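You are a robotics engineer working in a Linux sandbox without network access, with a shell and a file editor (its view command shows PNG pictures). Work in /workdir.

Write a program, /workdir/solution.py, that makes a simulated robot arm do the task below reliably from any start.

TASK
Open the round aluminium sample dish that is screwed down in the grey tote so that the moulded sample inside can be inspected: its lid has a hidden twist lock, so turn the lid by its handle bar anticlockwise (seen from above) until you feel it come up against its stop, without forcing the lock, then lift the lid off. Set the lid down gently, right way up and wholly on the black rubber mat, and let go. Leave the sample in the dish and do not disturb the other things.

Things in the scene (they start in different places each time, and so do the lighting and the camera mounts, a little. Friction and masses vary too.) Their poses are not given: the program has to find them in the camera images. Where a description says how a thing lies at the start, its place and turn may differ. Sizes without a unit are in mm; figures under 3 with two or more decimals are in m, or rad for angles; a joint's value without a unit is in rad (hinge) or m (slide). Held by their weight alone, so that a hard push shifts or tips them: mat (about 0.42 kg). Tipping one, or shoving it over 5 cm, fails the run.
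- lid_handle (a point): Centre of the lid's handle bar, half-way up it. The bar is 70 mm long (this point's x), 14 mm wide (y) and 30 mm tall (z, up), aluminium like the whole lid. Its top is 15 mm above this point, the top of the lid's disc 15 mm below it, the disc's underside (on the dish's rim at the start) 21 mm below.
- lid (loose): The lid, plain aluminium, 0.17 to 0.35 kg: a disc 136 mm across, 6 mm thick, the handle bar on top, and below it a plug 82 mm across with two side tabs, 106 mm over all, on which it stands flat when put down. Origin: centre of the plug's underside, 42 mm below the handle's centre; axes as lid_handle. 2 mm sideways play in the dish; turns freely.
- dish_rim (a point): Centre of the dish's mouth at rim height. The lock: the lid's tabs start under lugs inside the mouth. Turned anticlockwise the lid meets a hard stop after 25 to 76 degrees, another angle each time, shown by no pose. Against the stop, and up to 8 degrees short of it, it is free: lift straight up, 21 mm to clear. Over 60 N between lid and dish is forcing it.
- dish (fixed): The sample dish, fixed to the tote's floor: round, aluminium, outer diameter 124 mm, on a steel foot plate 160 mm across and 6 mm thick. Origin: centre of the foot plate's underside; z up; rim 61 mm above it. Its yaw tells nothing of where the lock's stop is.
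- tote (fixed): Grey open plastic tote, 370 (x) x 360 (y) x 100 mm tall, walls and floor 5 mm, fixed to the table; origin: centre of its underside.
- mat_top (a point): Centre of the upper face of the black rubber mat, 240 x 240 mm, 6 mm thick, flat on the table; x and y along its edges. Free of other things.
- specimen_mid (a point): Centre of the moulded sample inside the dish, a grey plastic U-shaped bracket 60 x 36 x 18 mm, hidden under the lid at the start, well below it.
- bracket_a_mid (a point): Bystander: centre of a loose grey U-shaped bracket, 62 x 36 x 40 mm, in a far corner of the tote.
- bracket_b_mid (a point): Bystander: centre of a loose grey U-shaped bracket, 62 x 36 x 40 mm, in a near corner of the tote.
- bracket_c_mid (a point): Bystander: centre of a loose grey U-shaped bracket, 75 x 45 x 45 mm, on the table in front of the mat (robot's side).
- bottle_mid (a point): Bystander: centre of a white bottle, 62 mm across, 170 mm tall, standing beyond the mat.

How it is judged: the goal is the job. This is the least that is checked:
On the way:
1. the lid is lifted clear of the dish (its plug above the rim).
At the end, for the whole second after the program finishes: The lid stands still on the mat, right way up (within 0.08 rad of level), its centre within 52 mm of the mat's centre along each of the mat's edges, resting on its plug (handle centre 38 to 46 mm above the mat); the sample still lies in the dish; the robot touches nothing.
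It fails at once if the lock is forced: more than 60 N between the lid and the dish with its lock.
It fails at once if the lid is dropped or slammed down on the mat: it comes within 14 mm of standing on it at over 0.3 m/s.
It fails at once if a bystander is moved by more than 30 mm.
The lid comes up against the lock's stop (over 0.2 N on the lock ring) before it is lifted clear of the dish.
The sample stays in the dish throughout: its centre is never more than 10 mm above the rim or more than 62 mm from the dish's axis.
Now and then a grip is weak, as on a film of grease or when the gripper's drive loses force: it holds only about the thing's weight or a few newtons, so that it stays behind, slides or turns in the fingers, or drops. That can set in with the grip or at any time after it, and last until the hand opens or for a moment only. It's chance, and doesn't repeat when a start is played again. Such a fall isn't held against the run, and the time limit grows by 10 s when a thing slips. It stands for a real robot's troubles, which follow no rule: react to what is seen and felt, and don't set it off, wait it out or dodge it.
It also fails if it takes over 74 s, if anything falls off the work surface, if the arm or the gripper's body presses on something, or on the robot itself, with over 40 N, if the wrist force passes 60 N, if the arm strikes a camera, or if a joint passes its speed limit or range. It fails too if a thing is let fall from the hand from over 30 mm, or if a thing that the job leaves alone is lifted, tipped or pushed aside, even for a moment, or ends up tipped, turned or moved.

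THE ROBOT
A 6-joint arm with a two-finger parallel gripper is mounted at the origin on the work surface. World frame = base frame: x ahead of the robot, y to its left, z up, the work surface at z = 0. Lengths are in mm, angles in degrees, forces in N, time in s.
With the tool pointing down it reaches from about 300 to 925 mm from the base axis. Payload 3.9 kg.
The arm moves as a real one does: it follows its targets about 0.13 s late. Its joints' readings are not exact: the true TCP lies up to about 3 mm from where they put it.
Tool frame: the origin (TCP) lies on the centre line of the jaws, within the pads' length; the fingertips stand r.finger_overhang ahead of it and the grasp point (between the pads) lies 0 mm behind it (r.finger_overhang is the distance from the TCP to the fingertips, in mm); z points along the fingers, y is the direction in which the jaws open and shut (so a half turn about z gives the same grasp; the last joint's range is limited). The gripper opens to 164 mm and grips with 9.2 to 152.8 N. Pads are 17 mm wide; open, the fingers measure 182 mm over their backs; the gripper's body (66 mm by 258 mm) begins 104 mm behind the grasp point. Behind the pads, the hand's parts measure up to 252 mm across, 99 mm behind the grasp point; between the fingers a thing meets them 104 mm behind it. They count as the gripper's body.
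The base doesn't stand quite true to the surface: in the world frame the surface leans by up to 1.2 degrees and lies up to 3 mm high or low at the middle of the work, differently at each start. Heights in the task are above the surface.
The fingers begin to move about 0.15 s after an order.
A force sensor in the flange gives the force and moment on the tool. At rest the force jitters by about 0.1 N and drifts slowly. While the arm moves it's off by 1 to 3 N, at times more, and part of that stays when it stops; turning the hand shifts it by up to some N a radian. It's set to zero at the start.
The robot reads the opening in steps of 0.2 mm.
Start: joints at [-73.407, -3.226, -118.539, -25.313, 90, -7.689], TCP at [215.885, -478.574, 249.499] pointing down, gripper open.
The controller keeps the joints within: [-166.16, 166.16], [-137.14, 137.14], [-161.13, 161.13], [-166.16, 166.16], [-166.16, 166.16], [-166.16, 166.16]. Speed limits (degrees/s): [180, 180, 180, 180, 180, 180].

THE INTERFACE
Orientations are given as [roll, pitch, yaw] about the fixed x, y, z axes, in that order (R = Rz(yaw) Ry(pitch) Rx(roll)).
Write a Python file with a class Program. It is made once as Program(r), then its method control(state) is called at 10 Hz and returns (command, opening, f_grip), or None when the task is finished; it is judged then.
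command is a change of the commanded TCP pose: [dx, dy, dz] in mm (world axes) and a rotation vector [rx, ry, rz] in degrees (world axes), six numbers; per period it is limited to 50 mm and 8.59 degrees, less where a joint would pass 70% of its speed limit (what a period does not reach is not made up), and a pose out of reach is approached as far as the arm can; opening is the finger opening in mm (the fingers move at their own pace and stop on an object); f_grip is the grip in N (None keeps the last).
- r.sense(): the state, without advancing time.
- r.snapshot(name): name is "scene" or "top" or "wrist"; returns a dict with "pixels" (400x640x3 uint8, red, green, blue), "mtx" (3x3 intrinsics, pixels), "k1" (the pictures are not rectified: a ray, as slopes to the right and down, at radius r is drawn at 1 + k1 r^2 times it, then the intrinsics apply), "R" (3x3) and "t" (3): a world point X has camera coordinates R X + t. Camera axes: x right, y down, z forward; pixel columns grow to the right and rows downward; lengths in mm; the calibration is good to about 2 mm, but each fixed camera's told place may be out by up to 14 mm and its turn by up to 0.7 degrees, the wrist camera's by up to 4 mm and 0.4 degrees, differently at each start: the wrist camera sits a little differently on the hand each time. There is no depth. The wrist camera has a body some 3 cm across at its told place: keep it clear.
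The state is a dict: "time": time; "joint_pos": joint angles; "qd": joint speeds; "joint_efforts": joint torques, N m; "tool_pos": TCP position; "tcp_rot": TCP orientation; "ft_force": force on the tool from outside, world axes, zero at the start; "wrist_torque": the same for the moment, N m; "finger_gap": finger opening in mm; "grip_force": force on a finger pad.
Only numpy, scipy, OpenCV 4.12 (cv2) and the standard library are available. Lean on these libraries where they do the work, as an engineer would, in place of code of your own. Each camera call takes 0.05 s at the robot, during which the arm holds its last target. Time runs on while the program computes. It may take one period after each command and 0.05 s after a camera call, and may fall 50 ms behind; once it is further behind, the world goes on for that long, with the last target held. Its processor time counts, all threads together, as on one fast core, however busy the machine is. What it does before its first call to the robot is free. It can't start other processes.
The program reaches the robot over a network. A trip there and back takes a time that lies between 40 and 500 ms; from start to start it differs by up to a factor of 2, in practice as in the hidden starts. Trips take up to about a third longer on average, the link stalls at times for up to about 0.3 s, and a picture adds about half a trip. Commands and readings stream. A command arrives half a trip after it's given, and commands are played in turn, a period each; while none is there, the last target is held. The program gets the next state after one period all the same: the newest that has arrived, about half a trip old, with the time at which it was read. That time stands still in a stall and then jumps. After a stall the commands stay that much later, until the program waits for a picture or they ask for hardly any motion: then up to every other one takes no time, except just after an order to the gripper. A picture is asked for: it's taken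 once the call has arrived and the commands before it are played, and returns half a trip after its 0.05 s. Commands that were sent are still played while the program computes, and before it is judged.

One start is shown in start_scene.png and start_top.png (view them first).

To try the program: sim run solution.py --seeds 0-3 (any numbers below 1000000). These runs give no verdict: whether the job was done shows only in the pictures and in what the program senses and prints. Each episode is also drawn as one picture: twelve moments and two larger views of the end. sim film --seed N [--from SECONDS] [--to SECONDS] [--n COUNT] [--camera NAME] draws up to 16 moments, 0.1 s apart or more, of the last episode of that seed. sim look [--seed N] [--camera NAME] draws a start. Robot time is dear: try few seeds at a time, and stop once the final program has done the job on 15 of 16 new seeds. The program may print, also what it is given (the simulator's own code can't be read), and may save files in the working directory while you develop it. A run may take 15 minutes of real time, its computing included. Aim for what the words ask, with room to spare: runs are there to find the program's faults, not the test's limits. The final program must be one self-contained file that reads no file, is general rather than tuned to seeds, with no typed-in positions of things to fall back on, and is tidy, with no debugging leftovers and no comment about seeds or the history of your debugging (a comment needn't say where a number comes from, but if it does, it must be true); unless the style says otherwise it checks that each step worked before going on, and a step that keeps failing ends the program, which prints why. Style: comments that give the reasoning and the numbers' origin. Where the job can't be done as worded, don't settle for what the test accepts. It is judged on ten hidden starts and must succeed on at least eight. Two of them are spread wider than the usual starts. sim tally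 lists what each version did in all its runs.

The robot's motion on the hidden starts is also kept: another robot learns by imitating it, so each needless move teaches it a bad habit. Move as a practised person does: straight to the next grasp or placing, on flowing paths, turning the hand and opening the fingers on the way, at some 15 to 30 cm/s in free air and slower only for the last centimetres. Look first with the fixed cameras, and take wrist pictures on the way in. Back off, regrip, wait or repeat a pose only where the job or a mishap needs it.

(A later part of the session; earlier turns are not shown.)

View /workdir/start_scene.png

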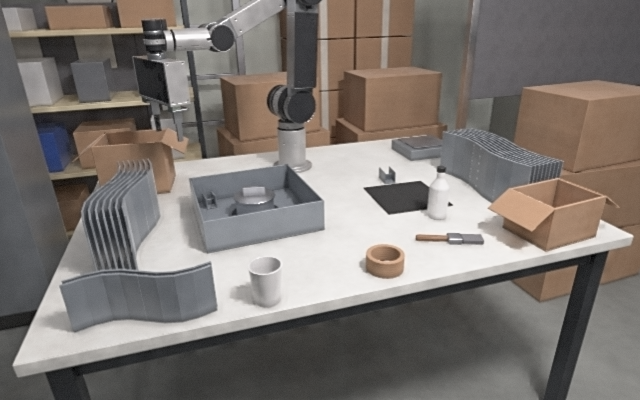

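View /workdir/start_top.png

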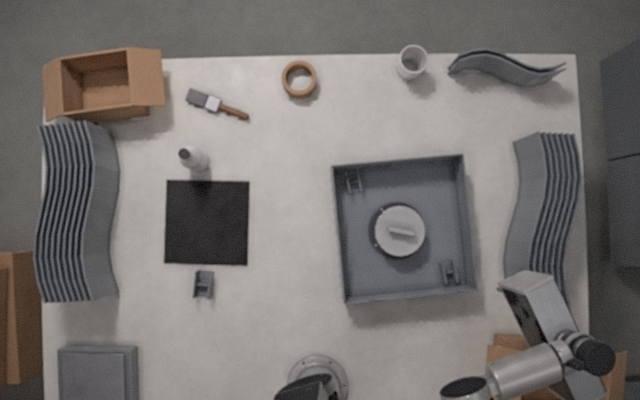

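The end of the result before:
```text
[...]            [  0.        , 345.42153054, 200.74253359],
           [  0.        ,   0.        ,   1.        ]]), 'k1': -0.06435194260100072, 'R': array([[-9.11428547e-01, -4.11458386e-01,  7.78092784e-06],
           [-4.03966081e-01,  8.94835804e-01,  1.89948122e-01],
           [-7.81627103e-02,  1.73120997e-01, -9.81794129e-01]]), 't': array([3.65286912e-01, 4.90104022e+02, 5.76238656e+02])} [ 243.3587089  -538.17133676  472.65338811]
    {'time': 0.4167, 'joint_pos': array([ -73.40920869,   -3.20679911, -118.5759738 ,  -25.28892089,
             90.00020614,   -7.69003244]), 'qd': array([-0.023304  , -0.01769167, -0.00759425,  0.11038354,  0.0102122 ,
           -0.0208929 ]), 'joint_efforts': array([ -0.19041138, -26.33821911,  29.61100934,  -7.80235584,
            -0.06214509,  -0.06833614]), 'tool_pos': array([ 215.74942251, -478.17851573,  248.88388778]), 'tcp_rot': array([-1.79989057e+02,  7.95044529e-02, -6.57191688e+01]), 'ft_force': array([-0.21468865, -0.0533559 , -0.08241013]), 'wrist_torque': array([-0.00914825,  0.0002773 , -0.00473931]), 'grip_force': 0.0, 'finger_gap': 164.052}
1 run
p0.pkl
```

```bash
cd /workdir; mkdir -p tops; for s in $(seq 0 39); do f=$(sim look --seed $s --camera top | awk '{print $2}'); mv $f tops/$s.png; done
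cat > vis.py <<'E'
import cv2, numpy as np
from scipy import ndimage, optimize
from scipy.spatial.transform import Rotation
class View:
    def __init__(s, shot):
        s.rgb=np.asarray(shot['pixels']); s.grey=cv2.cvtColor(s.rgb,cv2.COLOR_RGB2GRAY).astype(np.float32)
        s.K=np.asarray(shot['mtx'],float); s.k1=float(shot['k1']); s.R=np.asarray(shot['R'],float); s.t=np.asarray(shot['t'],float)
    @property
    def eye(s): return -s.R.T@s.t
    def project(s,P):
        c=P@s.R.T+s.t; xy=c[...,:2]/c[...,2:]
        xy=xy*(1+s.k1*np.minimum((xy**2).sum(-1,keepdims=True),2))
        return xy*np.diag(s.K)[:2]+s.K[:2,2]
    def plan(s,xs,ys,z):
        X,Y=np.meshgrid(xs,ys); uv=s.project(np.dstack([X,Y,np.full(X.shape,z)])).astype(np.float32)
        return cv2.remap(s.grey,uv,None,cv2.INTER_LINEAR,borderMode=cv2.BORDER_REPLICATE)
CELL=2.5
XS=np.arange(150,950,CELL); YS=np.arange(-650,650,CELL)
def find_lid(v,z=72):
    im=np.log(cv2.GaussianBlur(v.plan(XS,YS,z),(0,0),0.8)+10)
    gx,gy=cv2.Sobel(im,-1,1,0)/8,cv2.Sobel(im,-1,0,1)/8
    m=np.hypot(gx,gy)+0.02
    k=np.arange(-30,31)*CELL; X,Y=np.meshgrid(k,k); r=np.hypot(X,Y)+1e-9
    w=np.exp(-.5*((r-68)/2)**2); w/=w.sum()
    sc=-cv2.filter2D(gx/m,-1,w*X/r)-cv2.filter2D(gy/m,-1,w*Y/r)
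    j,i=np.unravel_index(sc.argmax(),sc.shape); best=sc[j,i]
    s2=sc.copy(); cv2.circle(s2,(int(i),int(j)),12,0,-1)
    c=np.array([XS[i],YS[j]])
    k=np.arange(-56,57,1.); p=cv2.GaussianBlur(v.plan(c[0]+k,c[1]+k,z+15),(0,0),1.5)
    X,Y=np.meshgrid(k,k)
    g=(cv2.Scharr(p,-1,1,0)+1j*cv2.Scharr(p,-1,0,1))[np.hypot(X,Y)<30]
    t=(g**2).sum()
    return c,np.degrees(np.angle(-t))/2,best,s2.max(),abs(t)/(abs(g)**2).sum()
def find_mat(v):
    im=cv2.GaussianBlur(v.plan(XS,YS,6),(0,0),1)
    table=np.percentile(im,75); best=None
    for f in (.25,.33,.41,.5,.6):
        m=cv2.morphologyEx((im<f*table).astype(np.uint8),cv2.MORPH_OPEN,cv2.getStructuringElement(cv2.MORPH_ELLIPSE,(31,31)))
        for c in cv2.findContours(m,cv2.RETR_EXTERNAL,cv2.CHAIN_APPROX_SIMPLE)[0]:
            (i,j),(w,h),a=cv2.minAreaRect(c)
            e=abs(w*CELL/240-1)+abs(h*CELL/240-1)+abs(cv2.contourArea(c)*CELL**2/240**2-1)
            if best is None or e<best[0]: best=(e,np.array([XS[0]+i*CELL,YS[0]+j*CELL]),(a+45)%90-45,f)
    return best
E
cat > t1.py <<'E'
from vis import *; import pickle,time
D=pickle.load(open('d/p0.pkl','rb')); T=[]
for s in range(40):
    sh=dict(D['top']); im=cv2.imread(f'tops/{s}.png'); sh['pixels']=im[...,::-1].copy(); v=View(sh)
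    t=time.time(); c,a,b,b2,coh=find_lid(v); m=find_mat(v)
    print(s,c,'%.0f %.2f %.2f coh %.2f'%(a,b,b2,coh),'mat %.2f'%m[0],m[1].round(),round(m[2]),m[3],'%.2f'%(time.time()-t))
    uv=v.project(np.r_[c,72]); cr=cv2.resize(cv2.getRectSubPix(im,(64,64),tuple(uv)),None,fx=3,fy=3,interpolation=cv2.INTER_CUBIC)
    for k in (-50,50):
        q=(v.project(np.r_[c+k*np.array([np.cos(np.radians(a)),np.sin(np.radians(a))]),102])-uv)*3+96; cv2.circle(cr,tuple(int(x) for x in q),2,(0,0,255),-1)
    T.append(cr)
cv2.imwrite('m.png',np.vstack([np.hstack(T[k:k+8]) for k in range(0,40,8)]))
E
python3 t1.py
```

View /workdir/m.png

```text
0 [ 502.5 -110. ] 55 0.90 0.42 coh 0.94 mat 0.06 [517. 312.] 3 0.6 0.07
1 [560. 125.] -25 0.83 0.42 coh 0.87 mat 0.12 [ 625. -265.] 0 0.6 0.06
2 [ 480. -295.] -19 0.85 0.42 coh 0.90 mat 0.10 [618. 198.] -8 0.6 0.06
3 [437.5 247.5] -11 0.85 0.42 coh 0.93 mat 0.10 [ 536. -324.] -7 0.6 0.06
4 [ 632.5 -122.5] -18 0.90 0.39 coh 0.94 mat 0.10 [491. 213.] -6 0.6 0.06
5 [462.5 312.5] -15 0.90 0.47 coh 0.93 mat 0.09 [ 662. -227.] -6 0.6 0.06
6 [ 455. -175.] -87 0.88 0.37 coh 0.90 mat 0.10 [469. 256.] -3 0.6 0.06
7 [560. 175.] -48 0.88 0.44 coh 0.93 mat 0.09 [ 527. -195.] 2 0.6 0.06
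8 [ 527.5 -257.5] -51 0.86 0.46 coh 0.82 mat 0.06 [593. 221.] -4 0.6 0.06
9 [485. 230.] -81 0.87 0.43 coh 0.89 mat 0.12 [ 521. -291.] 7 0.6 0.06
10 [ 607.5 -155. ] 6 0.88 0.48 coh 0.96 mat 0.15 [530. 259.] 2 0.6 0.06
11 [ 422.5 -312.5] 22 0.83 0.37 coh 0.93 mat 0.13 [520. 237.] -5 0.5 0.07
12 [627.5 160. ] -73 0.91 0.40 coh 0.96 mat 0.15 [ 633. -241.] -7 0.6 0.06
13 [632.5 197.5] -76 0.89 0.43 coh 0.89 mat 0.14 [ 528. -195.] -7 0.6 0.07
14 [680. 205.] 27 0.89 0.44 coh 0.88 mat 0.12 [ 526. -306.] 0 0.6 0.06
15 [ 677.5 -220. ] 0 0.89 0.42 coh 0.86 mat 0.12 [645. 254.] -4 0.6 0.06
16 [470.  252.5] -63 0.86 0.41 coh 0.92 mat 0.13 [ 553. -164.] 5 0.6 0.06
17 [ 502.5 -227.5] -75 0.88 0.41 coh 0.94 mat 0.13 [608. 171.] 0 0.6 0.06
18 [472.5  60. ] 61 0.85 0.40 coh 0.93 mat 0.10 [ 528. -278.] -2 0.6 0.06
19 [482.5 140. ] -23 0.88 0.42 coh 0.89 mat 0.18 [ 439. -290.] 0 0.6 0.06
20 [620.  157.5] -36 0.89 0.42 coh 0.97 mat 0.12 [ 633. -213.] 6 0.6 0.06
21 [ 520. -185.] 77 0.84 0.41 coh 0.93 mat 0.08 [593. 347.] -5 0.6 0.06
22 [560. 140.] -3 0.88 0.44 coh 0.91 mat 0.06 [ 531. -209.] 5 0.5 0.06
23 [ 542.5 -302.5] -83 0.88 0.41 coh 0.90 mat 0.11 [551. 180.] -6 0.6 0.06
24 [545. 155.] 73 0.90 0.40 coh 0.77 mat 0.10 [ 577. -293.] -8 0.6 0.06
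25 [ 460.  -187.5] -26 0.83 0.36 coh 0.89 mat 0.12 [443. 287.] 5 0.6 0.06
26 [ 575.  -287.5] 82 0.90 0.39 coh 0.91 mat 0.11 [634. 181.] -6 0.6 0.06
27 [670.   97.5] 57 0.88 0.40 coh 0.89 mat 0.14 [ 472. -239.] -6 0.6 0.06
28 [ 510. -220.] 46 0.89 0.40 coh 0.93 mat 0.13 [563. 249.] 5 0.6 0.06
29 [ 435.  -282.5] 79 0.88 0.48 coh 0.92 mat 0.08 [535. 154.] 0 0.6 0.06
30 [ 480. -125.] 73 0.88 0.36 coh 0.94 mat 0.05 [467. 241.] -4 0.6 0.06
31 [597.5 165. ] 32 0.88 0.42 coh 0.93 mat 0.16 [ 459. -318.] -6 0.6 0.06
32 [465.   97.5] 14 0.91 0.44 coh 0.98 mat 0.06 [ 536. -275.] 3 0.6 0.06
33 [635.   57.5] -73 0.88 0.38 coh 0.93 mat 0.05 [ 513. -312.] -1 0.6 0.06
34 [567.5 -67.5] 45 0.88 0.37 coh 0.96 mat 0.09 [520. 320.] 4 0.6 0.06
35 [642.5 132.5] 88 0.87 0.37 coh 0.94 mat 0.06 [ 618. -247.] 6 0.6 0.06
36 [ 497.5 -155. ] 21 0.88 0.46 coh 0.90 mat 0.07 [559. 217.] 4 0.6 0.06
37 [515.  272.5] -42 0.90 0.47 coh 0.88 mat 0.06 [ 448. -286.] -6 0.6 0.06
38 [ 620. -370.] 40 0.87 0.46 coh 0.96 mat 0.10 [508. 104.] -1 0.6 0.07
39 [530. 280.] -51 0.90 0.37 coh 0.93 mat 0.14 [ 614. -194.] -4 0.6 0.06
```

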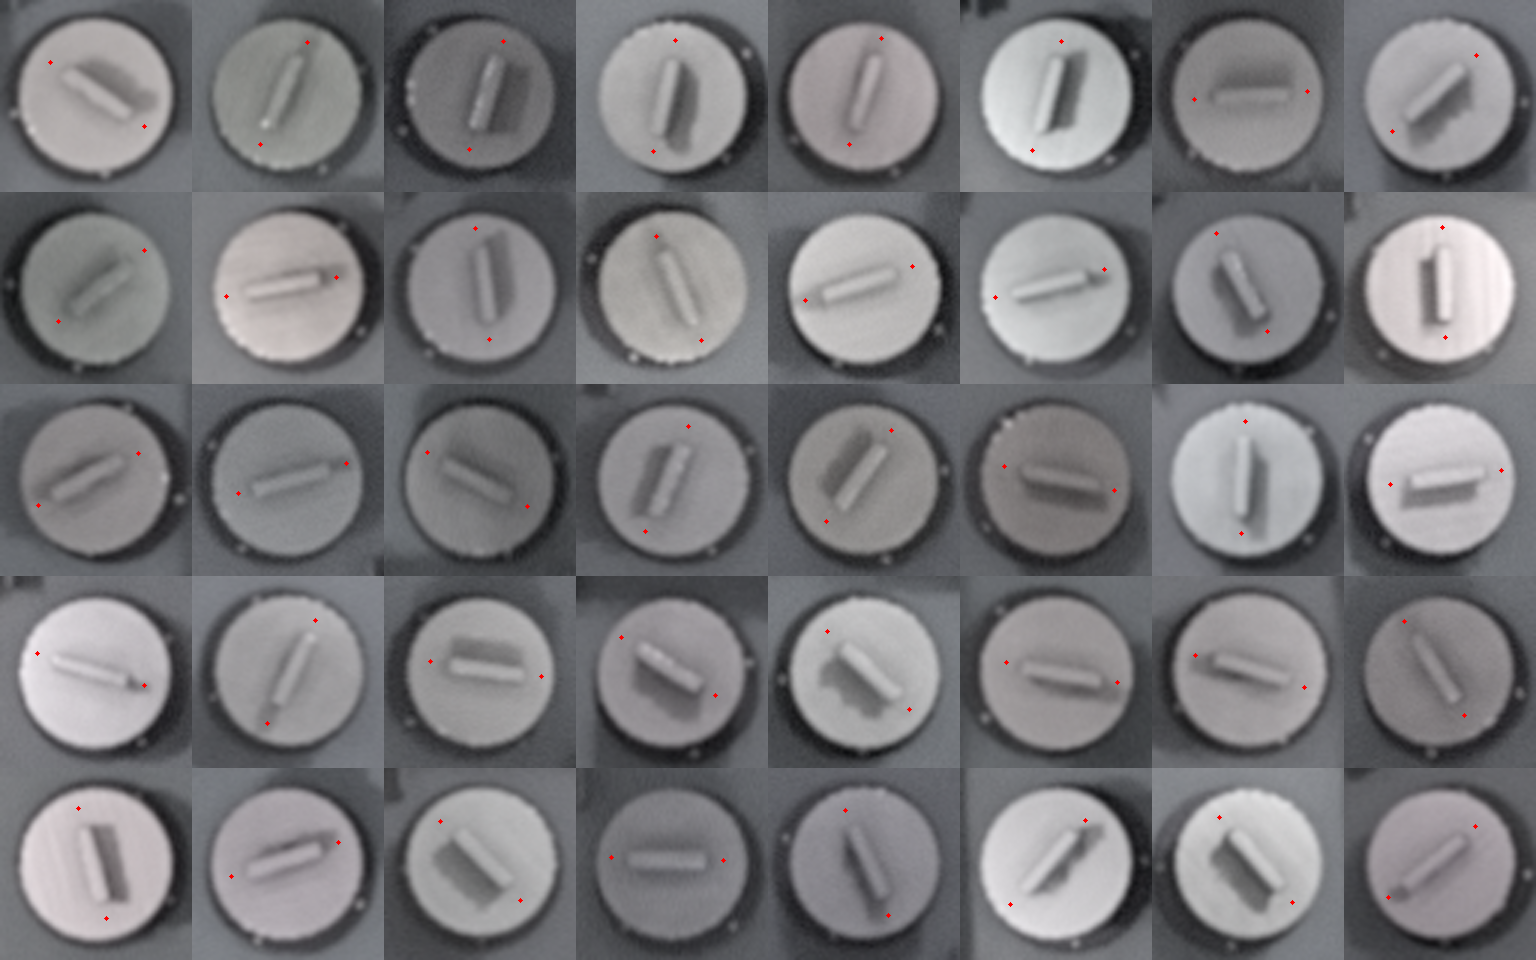

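```bash
cd /workdir; cat vis.py > probe1.py; cat >> probe1.py <<'E'
import pickle
class Program:
    def __init__(s,r):
        s.r=r; s.st=r.sense(); s.p=np.array(s.st['tool_pos']); s.yaw=s.st['tcp_rot'][2]; s.g=s.run(); s.op=164; s.log=[]
    def control(s,st):
        s.st=st; c=next(s.g,None); s.log.append((st,s.p.copy(),s.yaw)); return c
    def move(s,p,yaw,T):
        p0,y0=s.p.copy(),s.yaw; n=int(T*10)
        for k in range(1,n+1):
            u=k/n; u=u*u*(3-2*u); q=p0+(p-p0)*u; y=y0+(yaw-y0)*u
            d=np.r_[q-s.p,0,0,y-s.yaw]; s.p,s.yaw=q,y
            yield d,s.op,20
    def run(s):
        D={'top':s.r.snapshot('top'),'w':[(s.r.snapshot('wrist'),s.r.sense())]}
        c,a,*_=find_lid(View(D['top']))
        if a>60:a-=180
        s.op=60
        yield from s.move(np.r_[c,215],a,2.5)
        D['w'].append((s.r.snapshot('wrist'),s.r.sense()))
        yield from s.move(np.r_[c,175],a,.5)
        yield from s.move(s.p,a,.5)
        D['w'].append((s.r.snapshot('wrist'),s.r.sense()))
        yield from s.move(np.r_[c,135],a,.5)
        yield from s.move(s.p,a,.5)
        D['w'].append((s.r.snapshot('wrist'),s.r.sense()))
        D['log']=s.log
        pickle.dump(D,open('d/p1_%d.pkl'%c[0],'wb'))
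E
sim run probe1.py --seeds 0-2; ls d
python3 -c "
import pickle,glob,cv2,numpy as np
np.set_printoptions(precision=2,suppress=True,linewidth=200)
from scipy.spatial.transform import Rotation as Ro
R=[]
for f in sorted(glob.glob('d/p1*')):
    D=pickle.load(open(f,'rb')); R.append(np.vstack([w['pixels'][...,::-1] for w,_ in D['w']]))
    for w,st in D['w']:
        Rt=Ro.from_euler('xyz',st['tcp_rot'],degrees=True).as_matrix()
        print(st['time'],st['tool_pos'],st['finger_gap'],Rt.T@(-w['R'].T@w['t']-st['tool_pos']),Ro.from_matrix(w['R']@Rt).as_euler('xyz',degrees=True),w['mtx'][0],w['k1'])
for st,p,y in D['log']: print(st['time'],st['tool_pos'],p,st['tcp_rot'],round(y,1),st['ft_force'],st['wrist_torque'],st['finger_gap'])
cv2.imwrite('m.png',np.hstack(R))"
```

View /workdir/m.png

```text
seed 0: ran (6.6 s, 0.05 s of it while the program computed)
  peaks (forces smoothed over 0.04 s; joint_speed as a share of its limit): {'wrist_N': 1.53, 'joint_speed': 0.21}
seed 1: ran (6.5 s)
  peaks (forces smoothed over 0.04 s; joint_speed as a share of its limit): {'wrist_N': 1.55, 'joint_speed': 0.33}
seed 2: ran (6.65 s, 0.05 s of it while the program computed)
  peaks (forces smoothed over 0.04 s; joint_speed as a share of its limit): {'wrist_N': 1.49, 'joint_speed': 0.12}
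seed 0 drawn, picture: /workdir/pics/film_4_0.png
seed 1 drawn, picture: /workdir/pics/film_4_1.png
seed 2 drawn, picture: /workdir/pics/film_4_2.png
3 run
p0.pkl
p1_492.pkl
p1_502.pkl
p1_550.pkl
0.2833 [ 215.78 -478.16  249.02] 164.052 [  65.74   -0.5  -223.87] [  0.01  10.87 -89.99] [345.42   0.   316.17] -0.06435194260100072
3.0 [ 491.76 -300.93  215.59] 59.891999999999996 [  64.32    1.56 -224.  ] [ -0.05  10.88 -90.32] [345.42   0.   316.17] -0.06435194260100072
4.1583 [ 492.64 -300.4   175.55] 59.891999999999996 [  65.77   -0.49 -223.96] [  0.02  10.86 -89.99] [345.42   0.   316.17] -0.06435194260100072
5.3167 [ 492.65 -300.41  135.56] 59.891999999999996 [  65.75   -0.52 -223.92] [  0.02  10.86 -89.98] [345.42   0.   316.17] -0.06435194260100072
0.2667 [ 215.76 -478.19  248.89] 164.052 [  65.72   -0.55 -223.85] [  0.02  10.87 -89.98] [345.42   0.   316.17] -0.06435194260100072
2.9667 [ 501.19 -111.46  215.5 ] 59.891999999999996 [  62.68    0.07 -224.  ] [ -0.14  10.87 -90.78] [345.42   0.   316.17] -0.06435194260100072
4.1167 [ 502.71 -110.41  175.74] 59.891999999999996 [  65.75   -0.51 -223.88] [  0.02  10.87 -89.98] [345.42   0.   316.17] -0.06435194260100072
5.2667 [ 502.69 -110.38  135.7 ] 59.891999999999996 [  65.73   -0.51 -223.87] [  0.02  10.87 -89.99] [345.42   0.   316.17] -0.06435194260100072
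0.25 [ 215.79 -478.17  249.04] 164.052 [  65.72   -0.5  -223.86] [  0.02  10.87 -89.99] [345.42   0.   316.17] -0.06435194260100072
2.8917 [548.47 149.99 215.54] 59.891999999999996 [  65.31    4.47 -224.06] [ -0.03  10.88 -90.24] [345.42   0.   316.17] -0.06435194260100072
4.0333 [550.18 152.13 175.63] 59.891999999999996 [  65.75   -0.53 -223.89] [  0.01  10.87 -89.99] [345.42   0.   316.17] -0.06435194260100072
5.175 [550.16 152.1  135.58] 59.891999999999996 [  65.72   -0.55 -223.9 ] [  0.01  10.87 -89.98] [345.42   0.   316.17] -0.06435194260100072
0.0 [ 215.77 -478.19  249.02] [ 217.33 -475.24  248.86] [-179.99    0.06  -65.72] -65.5 [0. 0. 0.] [0.01 0.01 0.  ] 164.052
0.35 [ 215.75 -478.19  249.05] [ 221.85 -466.72  248.4 ] [-179.99    0.06  -65.72] -65.0 [-0.06  0.1   0.08] [-0.  0. -0.] 164.052
0.45 [ 216.24 -477.5   249.48] [ 229.05 -453.12  247.67] [180.     0.01 -65.65] -64.1 [-0.72 -0.72  0.7 ] [-0.11  0.05 -0.01] 164.052
0.55 [ 218.71 -472.8   249.22] [ 238.7  -434.92  246.69] [-180.      0.02  -65.36] -62.9 [-0.57 -1.03  0.53] [-0.14  0.08  0.  ] 156.023
0.65 [ 223.92 -463.13  248.66] [ 250.53 -412.59  245.48] [-180.      0.03  -64.74] -61.5 [-0.54 -0.75 -0.5 ] [-0.12  0.08  0.01] 141.91799999999998
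0.75 [ 231.82 -448.7   247.98] [ 264.29 -386.64  244.08] [180.    0.  -63.8] -59.8 [-0.42 -0.35 -1.4 ] [-0.1   0.08 -0.  ] 127.16199999999999
0.85 [ 242.15 -430.09  247.3 ] [ 279.71 -357.54  242.51] [179.99  -0.07 -62.57] -57.9 [-0.81 -1.34  0.21] [-0.11  0.06 -0.  ] 112.189
0.95 [ 254.54 -407.28  246.18] [ 296.54 -325.77  240.8 ] [179.99  -0.09 -61.09] -55.9 [-0.16 -0.52  0.03] [-0.08  0.06  0.  ] 97.216
1.05 [ 268.74 -380.85  244.79] [ 314.53 -291.83  238.97] [179.99  -0.08 -59.38] -53.7 [-0.73 -0.84  0.66] [-0.07  0.05  0.01] 82.46
1.15 [ 284.55 -351.45  243.26] [ 333.42 -256.18  237.05] [180.    -0.1  -57.48] -51.4 [-0.76 -0.58 -1.28] [-0.05  0.04  0.  ] 67.487
1.25 [ 301.71 -319.47  241.54] [ 352.95 -219.33  235.06] [180.    -0.1  -55.41] -49.0 [ 0.43 -0.13  0.52] [-0.06  0.04  0.01] 60.977
1.35 [ 319.93 -285.42  239.67] [ 372.86 -181.75  233.03] [-180.     -0.11  -53.21] -46.6 [0.36 0.27 0.36] [-0.02  0.03  0.02] 60.108999999999995
1.45 [ 338.92 -249.77  237.68] [ 392.91 -143.93  230.99] [-179.99   -0.11  -50.91] -44.2 [ 1.94  1.5  -0.49] [-0.02  0.02  0.03] 60.108999999999995
1.55 [ 358.16 -212.73  235.32] [ 412.82 -106.35  228.96] [-180.     -0.02  -48.52] -41.7 [ 0.88  1.68 -0.08] [0.01 0.   0.02] 60.108999999999995
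1.65 [ 378.   -175.41  233.69] [432.35 -69.5  226.98] [-179.98   -0.07  -46.1 ] -39.3 [ 0.6   2.48 -0.24] [ 0.01 -0.    0.04] 59.891999999999996
1.75 [ 397.15 -137.54  230.94] [451.24 -33.86 225.05] [180.    -0.   -43.67] -37.0 [ 0.74  2.05 -0.99] [0.06 0.02 0.03] 59.891999999999996
1.85 [ 416.51 -100.31  228.73] [469.23   0.09 223.22] [179.99   0.03 -41.26] -34.9 [2.14 2.49 1.95] [ 0.05 -0.03  0.03] 59.891999999999996
1.95 [435.69 -63.97 226.9 ] [486.06  31.85 221.51] [179.99   0.02 -38.9 ] -32.8 [ 2.77  2.93 -0.58] [ 0.07 -0.03  0.05] 59.891999999999996
2.05 [454.1  -28.84 225.08] [501.49  60.95 219.94] [179.99   0.03 -36.62] -30.9 [2.11 2.76 0.15] [ 0.08 -0.04  0.05] 59.891999999999996
2.15 [471.62   4.56 223.35] [515.24  86.91 218.54] [179.98   0.04 -34.46] -29.3 [ 2.3   4.19 -0.43] [ 0.1  -0.05  0.05] 59.891999999999996
2.25 [487.92  35.74 221.65] [527.07 109.23 217.33] [179.98   0.04 -32.45] -27.8 [ 3.4   3.87 -0.49] [ 0.11 -0.05  0.07] 59.891999999999996
2.35 [502.81  64.22 220.15] [536.72 127.43 216.35] [179.98   0.04 -30.62] -26.6 [2.62 3.79 0.24] [ 0.12 -0.06  0.07] 59.891999999999996
2.45 [515.99  89.5  218.76] [543.93 141.04 215.62] [179.97   0.05 -29.  ] -25.8 [2.44 3.1  0.04] [ 0.14 -0.07  0.06] 59.891999999999996
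2.55 [527.18 111.06 217.57] [548.44 149.55 215.16] [179.97   0.05 -27.61] -25.2 [ 2.64  4.3  -0.36] [ 0.15 -0.08  0.07] 59.891999999999996
2.65 [536.21 128.42 216.54] [550.  152.5 215. ] [179.97   0.05 -26.5 ] -25.0 [2.64 4.41 0.48] [ 0.16 -0.08  0.06] 59.891999999999996
2.75 [543.26 141.   216.02] [550.   152.5  210.84] [179.98   0.02 -25.7 ] -25.0 [3.04 4.14 0.42] [ 0.18 -0.08  0.07] 59.891999999999996
2.9917 [549.52 151.58 215.43] [550.   152.5  200.92] [179.99   0.01 -25.05] -25.0 [1.71 3.25 0.29] [ 0.06 -0.02  0.06] 59.891999999999996
3.0917 [550.71 152.03 214.77] [550.   152.5  189.08] [-179.94   -0.09  -25.04] -25.0 [1.83 3.68 1.18] [ 0.03 -0.03  0.06] 59.891999999999996
3.1917 [551.21 152.13 209.34] [550.   152.5  179.16] [-179.91   -0.14  -25.04] -25.0 [2.44 3.16 0.9 ] [ 0.04 -0.02  0.06] 59.891999999999996
3.2917 [550.77 152.11 199.  ] [550.  152.5 175. ] [-179.96   -0.06  -25.03] -25.0 [2.57 3.96 0.09] [ 0.02 -0.02  0.06] 59.891999999999996
3.3917 [550.51 152.04 188.09] [550.  152.5 175. ] [-179.99   -0.02  -25.04] -25.0 [ 2.38  3.1  -0.17] [ 0.04 -0.03  0.07] 59.891999999999996
3.4917 [550.19 152.01 179.95] [550.  152.5 175. ] [179.99   0.02 -25.03] -25.0 [ 2.56  3.35 -1.47] [ 0.03 -0.02  0.07] 59.891999999999996
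3.5917 [550.15 151.98 176.47] [550.  152.5 175. ] [179.98   0.02 -25.04] -25.0 [ 2.55  3.88 -0.81] [ 0.04 -0.03  0.08] 59.891999999999996
3.6917 [550.31 152.1  175.91] [550.  152.5 175. ] [-179.99   -0.02  -25.03] -25.0 [ 2.37  3.45 -0.02] [ 0.04 -0.01  0.07] 59.891999999999996
3.7917 [550.31 152.15 175.83] [550.  152.5 175. ] [-179.98   -0.03  -25.02] -25.0 [ 2.39  3.95 -0.16] [ 0.05 -0.    0.07] 59.891999999999996
3.8917 [550.24 152.12 175.68] [550.   152.5  170.84] [-179.99   -0.02  -25.03] -25.0 [2.41 3.65 0.06] [ 0.04 -0.01  0.07] 59.891999999999996
4.1333 [550.15 152.14 175.51] [550.   152.5  160.92] [-180.     -0.01  -25.02] -25.0 [2.13 3.75 0.06] [0.02 0.   0.07] 59.891999999999996
4.2333 [550.34 152.16 174.06] [550.   152.5  149.08] [-179.98   -0.03  -25.02] -25.0 [2.27 3.12 0.99] [ 0.04 -0.    0.07] 59.891999999999996
4.3333 [550.45 152.15 168.34] [550.   152.5  139.16] [-179.97   -0.05  -25.02] -25.0 [1.87 3.42 1.58] [ 0.03 -0.03  0.07] 59.891999999999996
4.4333 [550.27 152.15 158.38] [550.  152.5 135. ] [-179.99   -0.01  -25.02] -25.0 [2.33 3.22 0.69] [ 0.04 -0.01  0.07] 59.891999999999996
4.5333 [550.01 152.11 147.54] [550.  152.5 135. ] [179.98   0.03 -25.03] -25.0 [ 2.44  3.75 -0.24] [ 0.04 -0.02  0.07] 59.891999999999996
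4.6333 [549.74 152.05 139.45] [550.  152.5 135. ] [179.95   0.07 -25.02] -25.0 [ 2.79  3.57 -0.62] [ 0.02 -0.01  0.06] 59.891999999999996
4.7333 [549.83 152.08 136.15] [550.  152.5 135. ] [179.97   0.05 -25.02] -25.0 [ 2.24  3.59 -0.33] [ 0.04 -0.02  0.07] 59.891999999999996
4.8333 [550.08 152.12 135.67] [550.  152.5 135. ] [180.     0.01 -25.02] -25.0 [2.29 3.75 0.66] [ 0.03 -0.02  0.06] 59.891999999999996
4.9333 [550.22 152.14 135.7 ] [550.  152.5 135. ] [-179.99   -0.01  -25.03] -25.0 [2.21 3.67 0.72] [ 0.03 -0.02  0.07] 59.891999999999996
```

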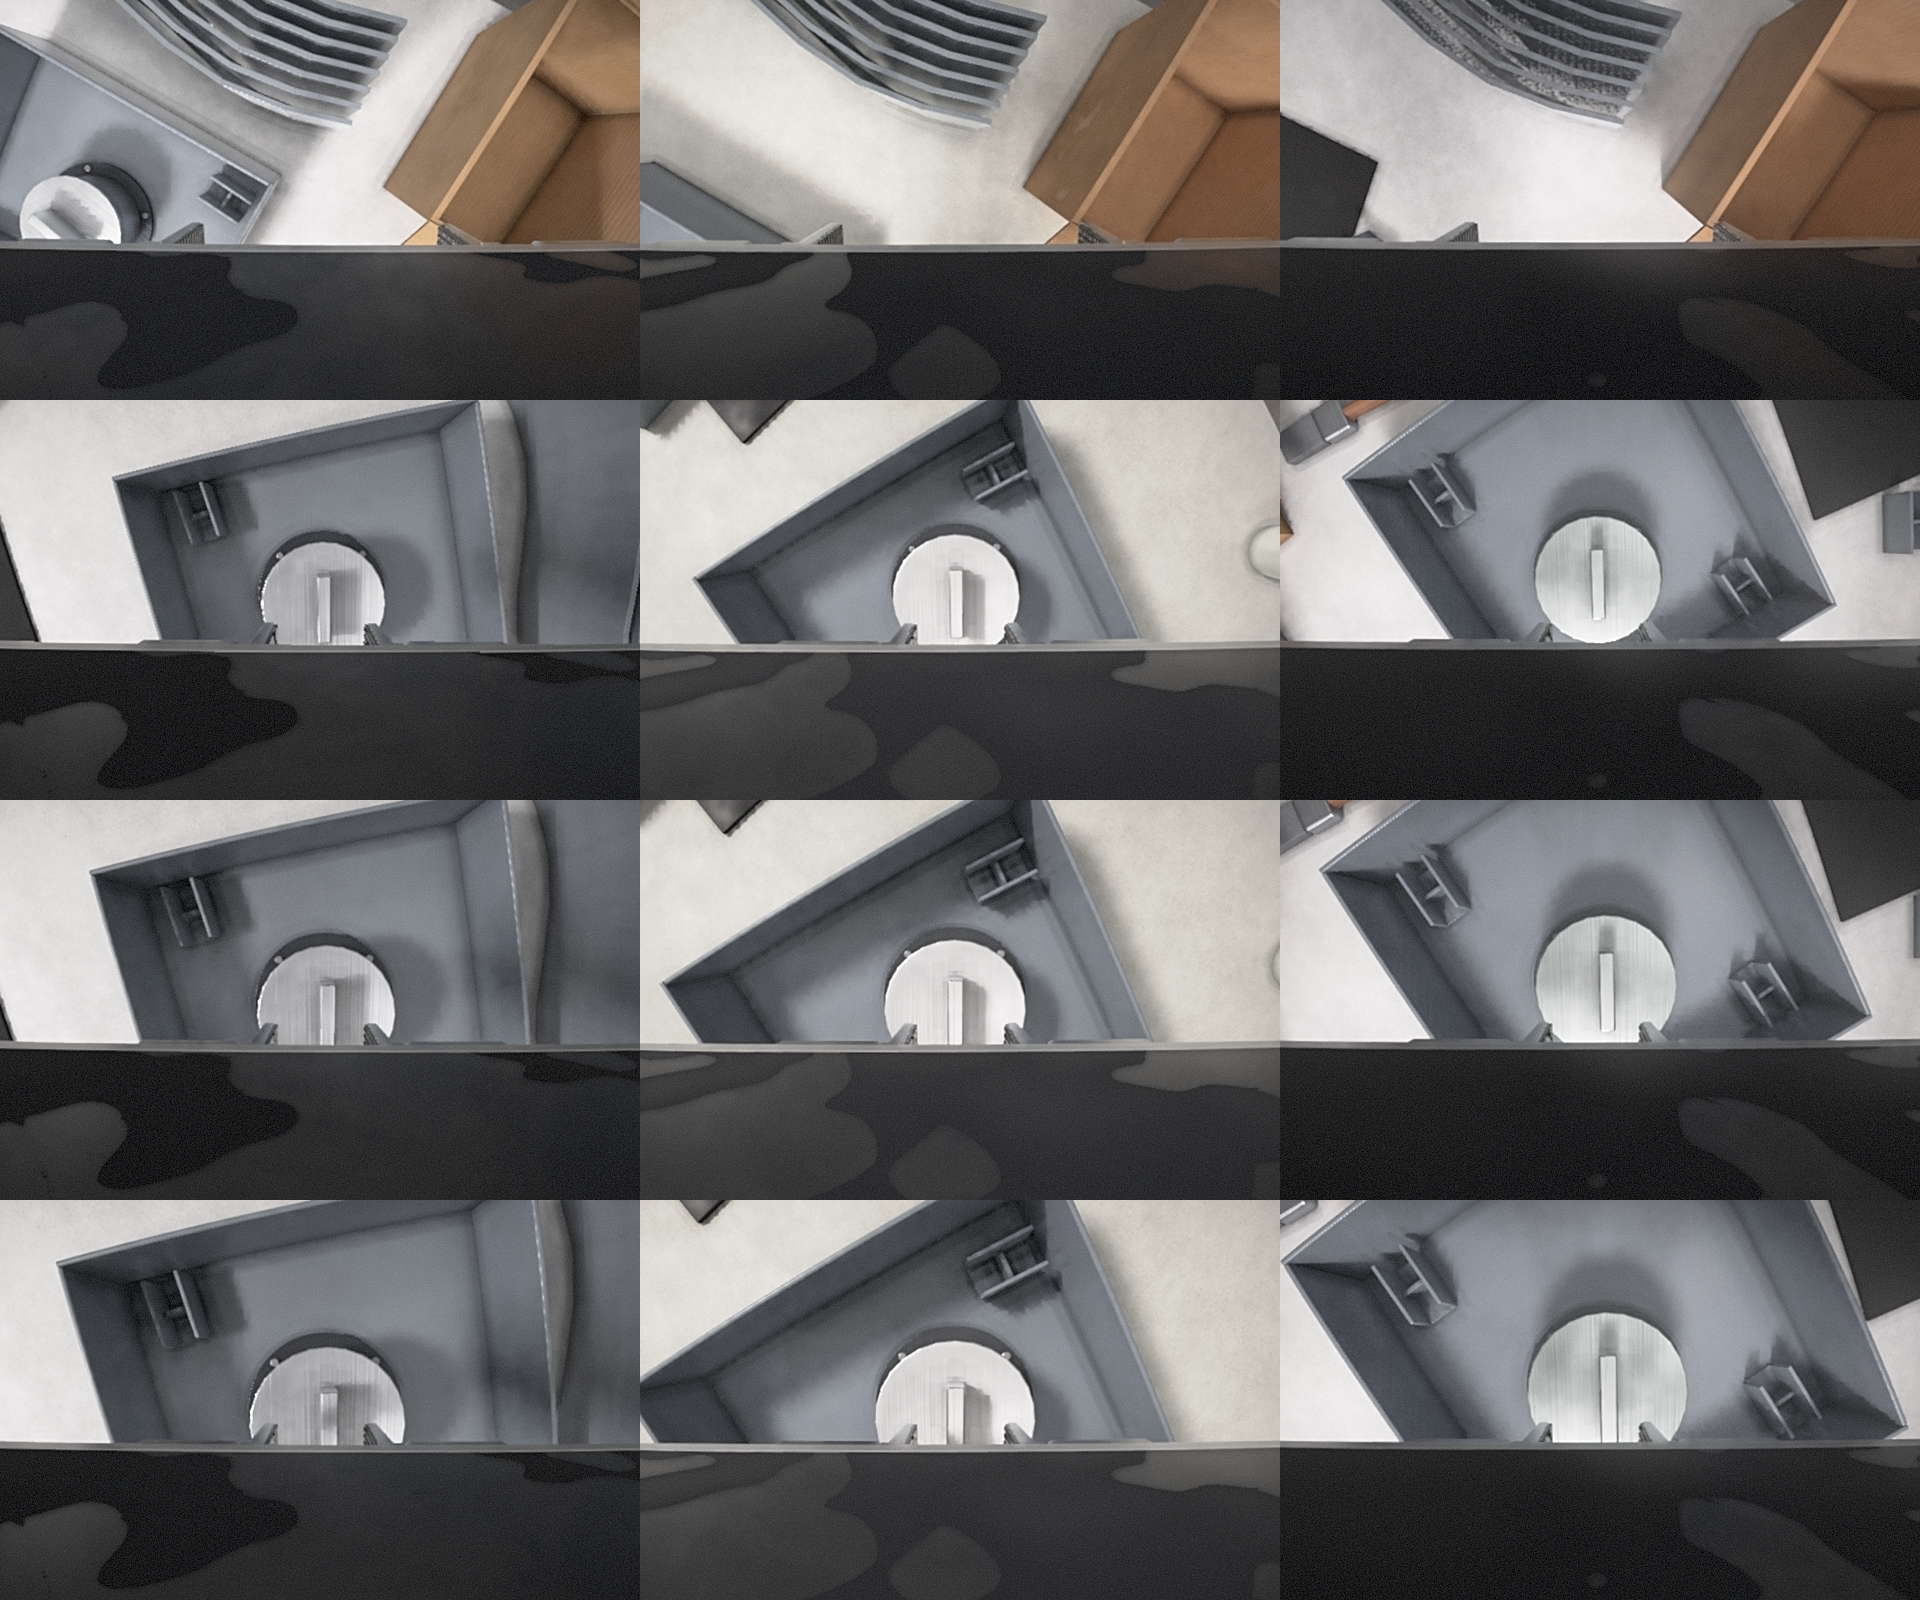

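```bash
cd /workdir; mkdir -p wr; for s in $(seq 0 11); do f=$(sim look --seed $s --camera wrist | awk '{print $2}'); mv $f wr/$s.png; done
cat >> vis.py <<'E'
def sample(v,P):
    uv=v.project(P); return ndimage.map_coordinates(v.grey,[uv[...,1],uv[...,0]],order=1,mode='nearest'),uv
def fit_lid(v,c):
    c=np.array(c,float)
    a=np.radians(np.arange(0,360,3)); n=np.c_[np.cos(a),np.sin(a),0*a]
    for span in (8,3):
        rr=68+np.arange(-span-2,span+2.01,.25)
        g,uv=sample(v,c+rr[None,:,None]*n[:,None])
        d=-ndimage.gaussian_filter1d(g,2.5,axis=1,order=1)[:,8:-8]*4
        k=d.argmax(1); ok=(uv[...,1].max(1)<222)&(d.max(1)>4)
        E=(c+rr[8:-8][k][:,None]*n)[ok]; ray=E-v.eye
        f=lambda c:np.linalg.norm((v.eye+ray*((c[2]-v.eye[2])/ray[:,2:])-c)[:,:2],axis=1)-68
        o=optimize.least_squares(f,c,loss='cauchy',f_scale=.5); c=o.x
    best=[]
    A=np.arange(0,180,1.)
    def sc(t):
        t=np.radians(t); e=np.array([np.cos(t),np.sin(t),0]); m=np.array([-e[1],e[0],0])
        g,uv=sample(v,c+[0,0,30]+np.arange(-30,31,2.)[:,None,None]*e+np.arange(-14,14.1,.5)[None,:,None]*m)
        g=g[uv[...,1].max(1)<232]
        return (np.diff(g.mean(0))**2).sum() if len(g)>10 else 0
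    t=A[np.argmax([sc(t) for t in A])]; A=t+np.arange(-1,1,.1); t=A[np.argmax([sc(t) for t in A])]
    return c,t,ok.sum(),(abs(o.fun)<1).sum(),np.median(abs(o.fun))
E
cat > t2.py <<'E'
from vis import *; import pickle,glob
np.set_printoptions(precision=2,suppress=True,linewidth=200)
for f in sorted(glob.glob('d/p1*')):
    D=pickle.load(open(f,'rb')); print(find_lid(View(D['top'])))
    for w,st in D['w'][1:]:
        v=View(w); r=find_lid(v); print('  ',r[0],r[2],fit_lid(v,np.r_[r[0],72]))
T=[cv2.resize(cv2.imread(f'wr/{s}.png')[212:256,160:480],None,fx=3,fy=3,interpolation=cv2.INTER_CUBIC) for s in range(12)]
for f in sorted(glob.glob('d/p1*')):
    D=pickle.load(open(f,'rb'))
    for k in (1,3): T.append(cv2.resize(D['w'][k][0]['pixels'][212:256,160:480,::-1],None,fx=3,fy=3,interpolation=cv2.INTER_CUBIC))
cv2.imwrite('m.png',np.hstack([np.vstack(T[:9]),np.vstack(T[9:])]))
E
python3 t2.py
```

View /workdir/m.png

```text
(array([ 492.5, -300. ]), np.float32(-17.532042), np.float32(0.8799484), np.float32(0.43674472), np.float32(0.94458187))
   [ 480. -305.] 0.63752747 (array([ 478.31, -305.3 ,   67.11]), np.float64(162.4), np.int64(71), np.int64(71), np.float64(0.17454931675588625))
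   [ 477.5 -305. ] 0.63780236 (array([ 478.11, -305.27,   66.74]), np.float64(162.7), np.int64(64), np.int64(64), np.float64(0.12399634586057573))
   [ 477.5 -305. ] 0.5583601 (array([ 477.99, -305.17,   66.25]), np.float64(162.7), np.int64(58), np.int64(58), np.float64(0.2246714745951408))
(array([ 502.5, -110. ]), np.float32(55.077908), np.float32(0.8991658), np.float32(0.41456127), np.float32(0.942122))
   [ 497.5 -112.5] 0.78953975 (array([ 497.07, -114.48,   73.97]), np.float64(54.1), np.int64(75), np.int64(75), np.float64(0.2515962841790014))
   [ 497.5 -115. ] 0.63070565 (array([ 497.1 , -114.73,   74.25]), np.float64(55.1), np.int64(66), np.int64(66), np.float64(0.25111520911488583))
   [ 497.5 -115. ] 0.61091775 (array([ 497.14, -115.03,   74.66]), np.float64(55.0), np.int64(60), np.int64(59), np.float64(0.24120060938894738))
(array([550. , 152.5]), np.float32(-25.025368), np.float32(0.8466577), np.float32(0.42968836), np.float32(0.9054414))
   [560.  137.5] 0.8278298 (array([560.71, 137.87,  68.71]), np.float64(156.1), np.int64(86), np.int64(86), np.float64(0.24418421585361472))
   [560.  137.5] 0.76825273 (array([560.63, 137.66,  68.33]), np.float64(156.3), np.int64(79), np.int64(79), np.float64(0.23310715118859093))
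   [560.  137.5] 0.7065563 (array([560.68, 137.42,  68.29]), np.float64(156.4), np.int64(73), np.int64(73), np.float64(0.23065585109286246))
```

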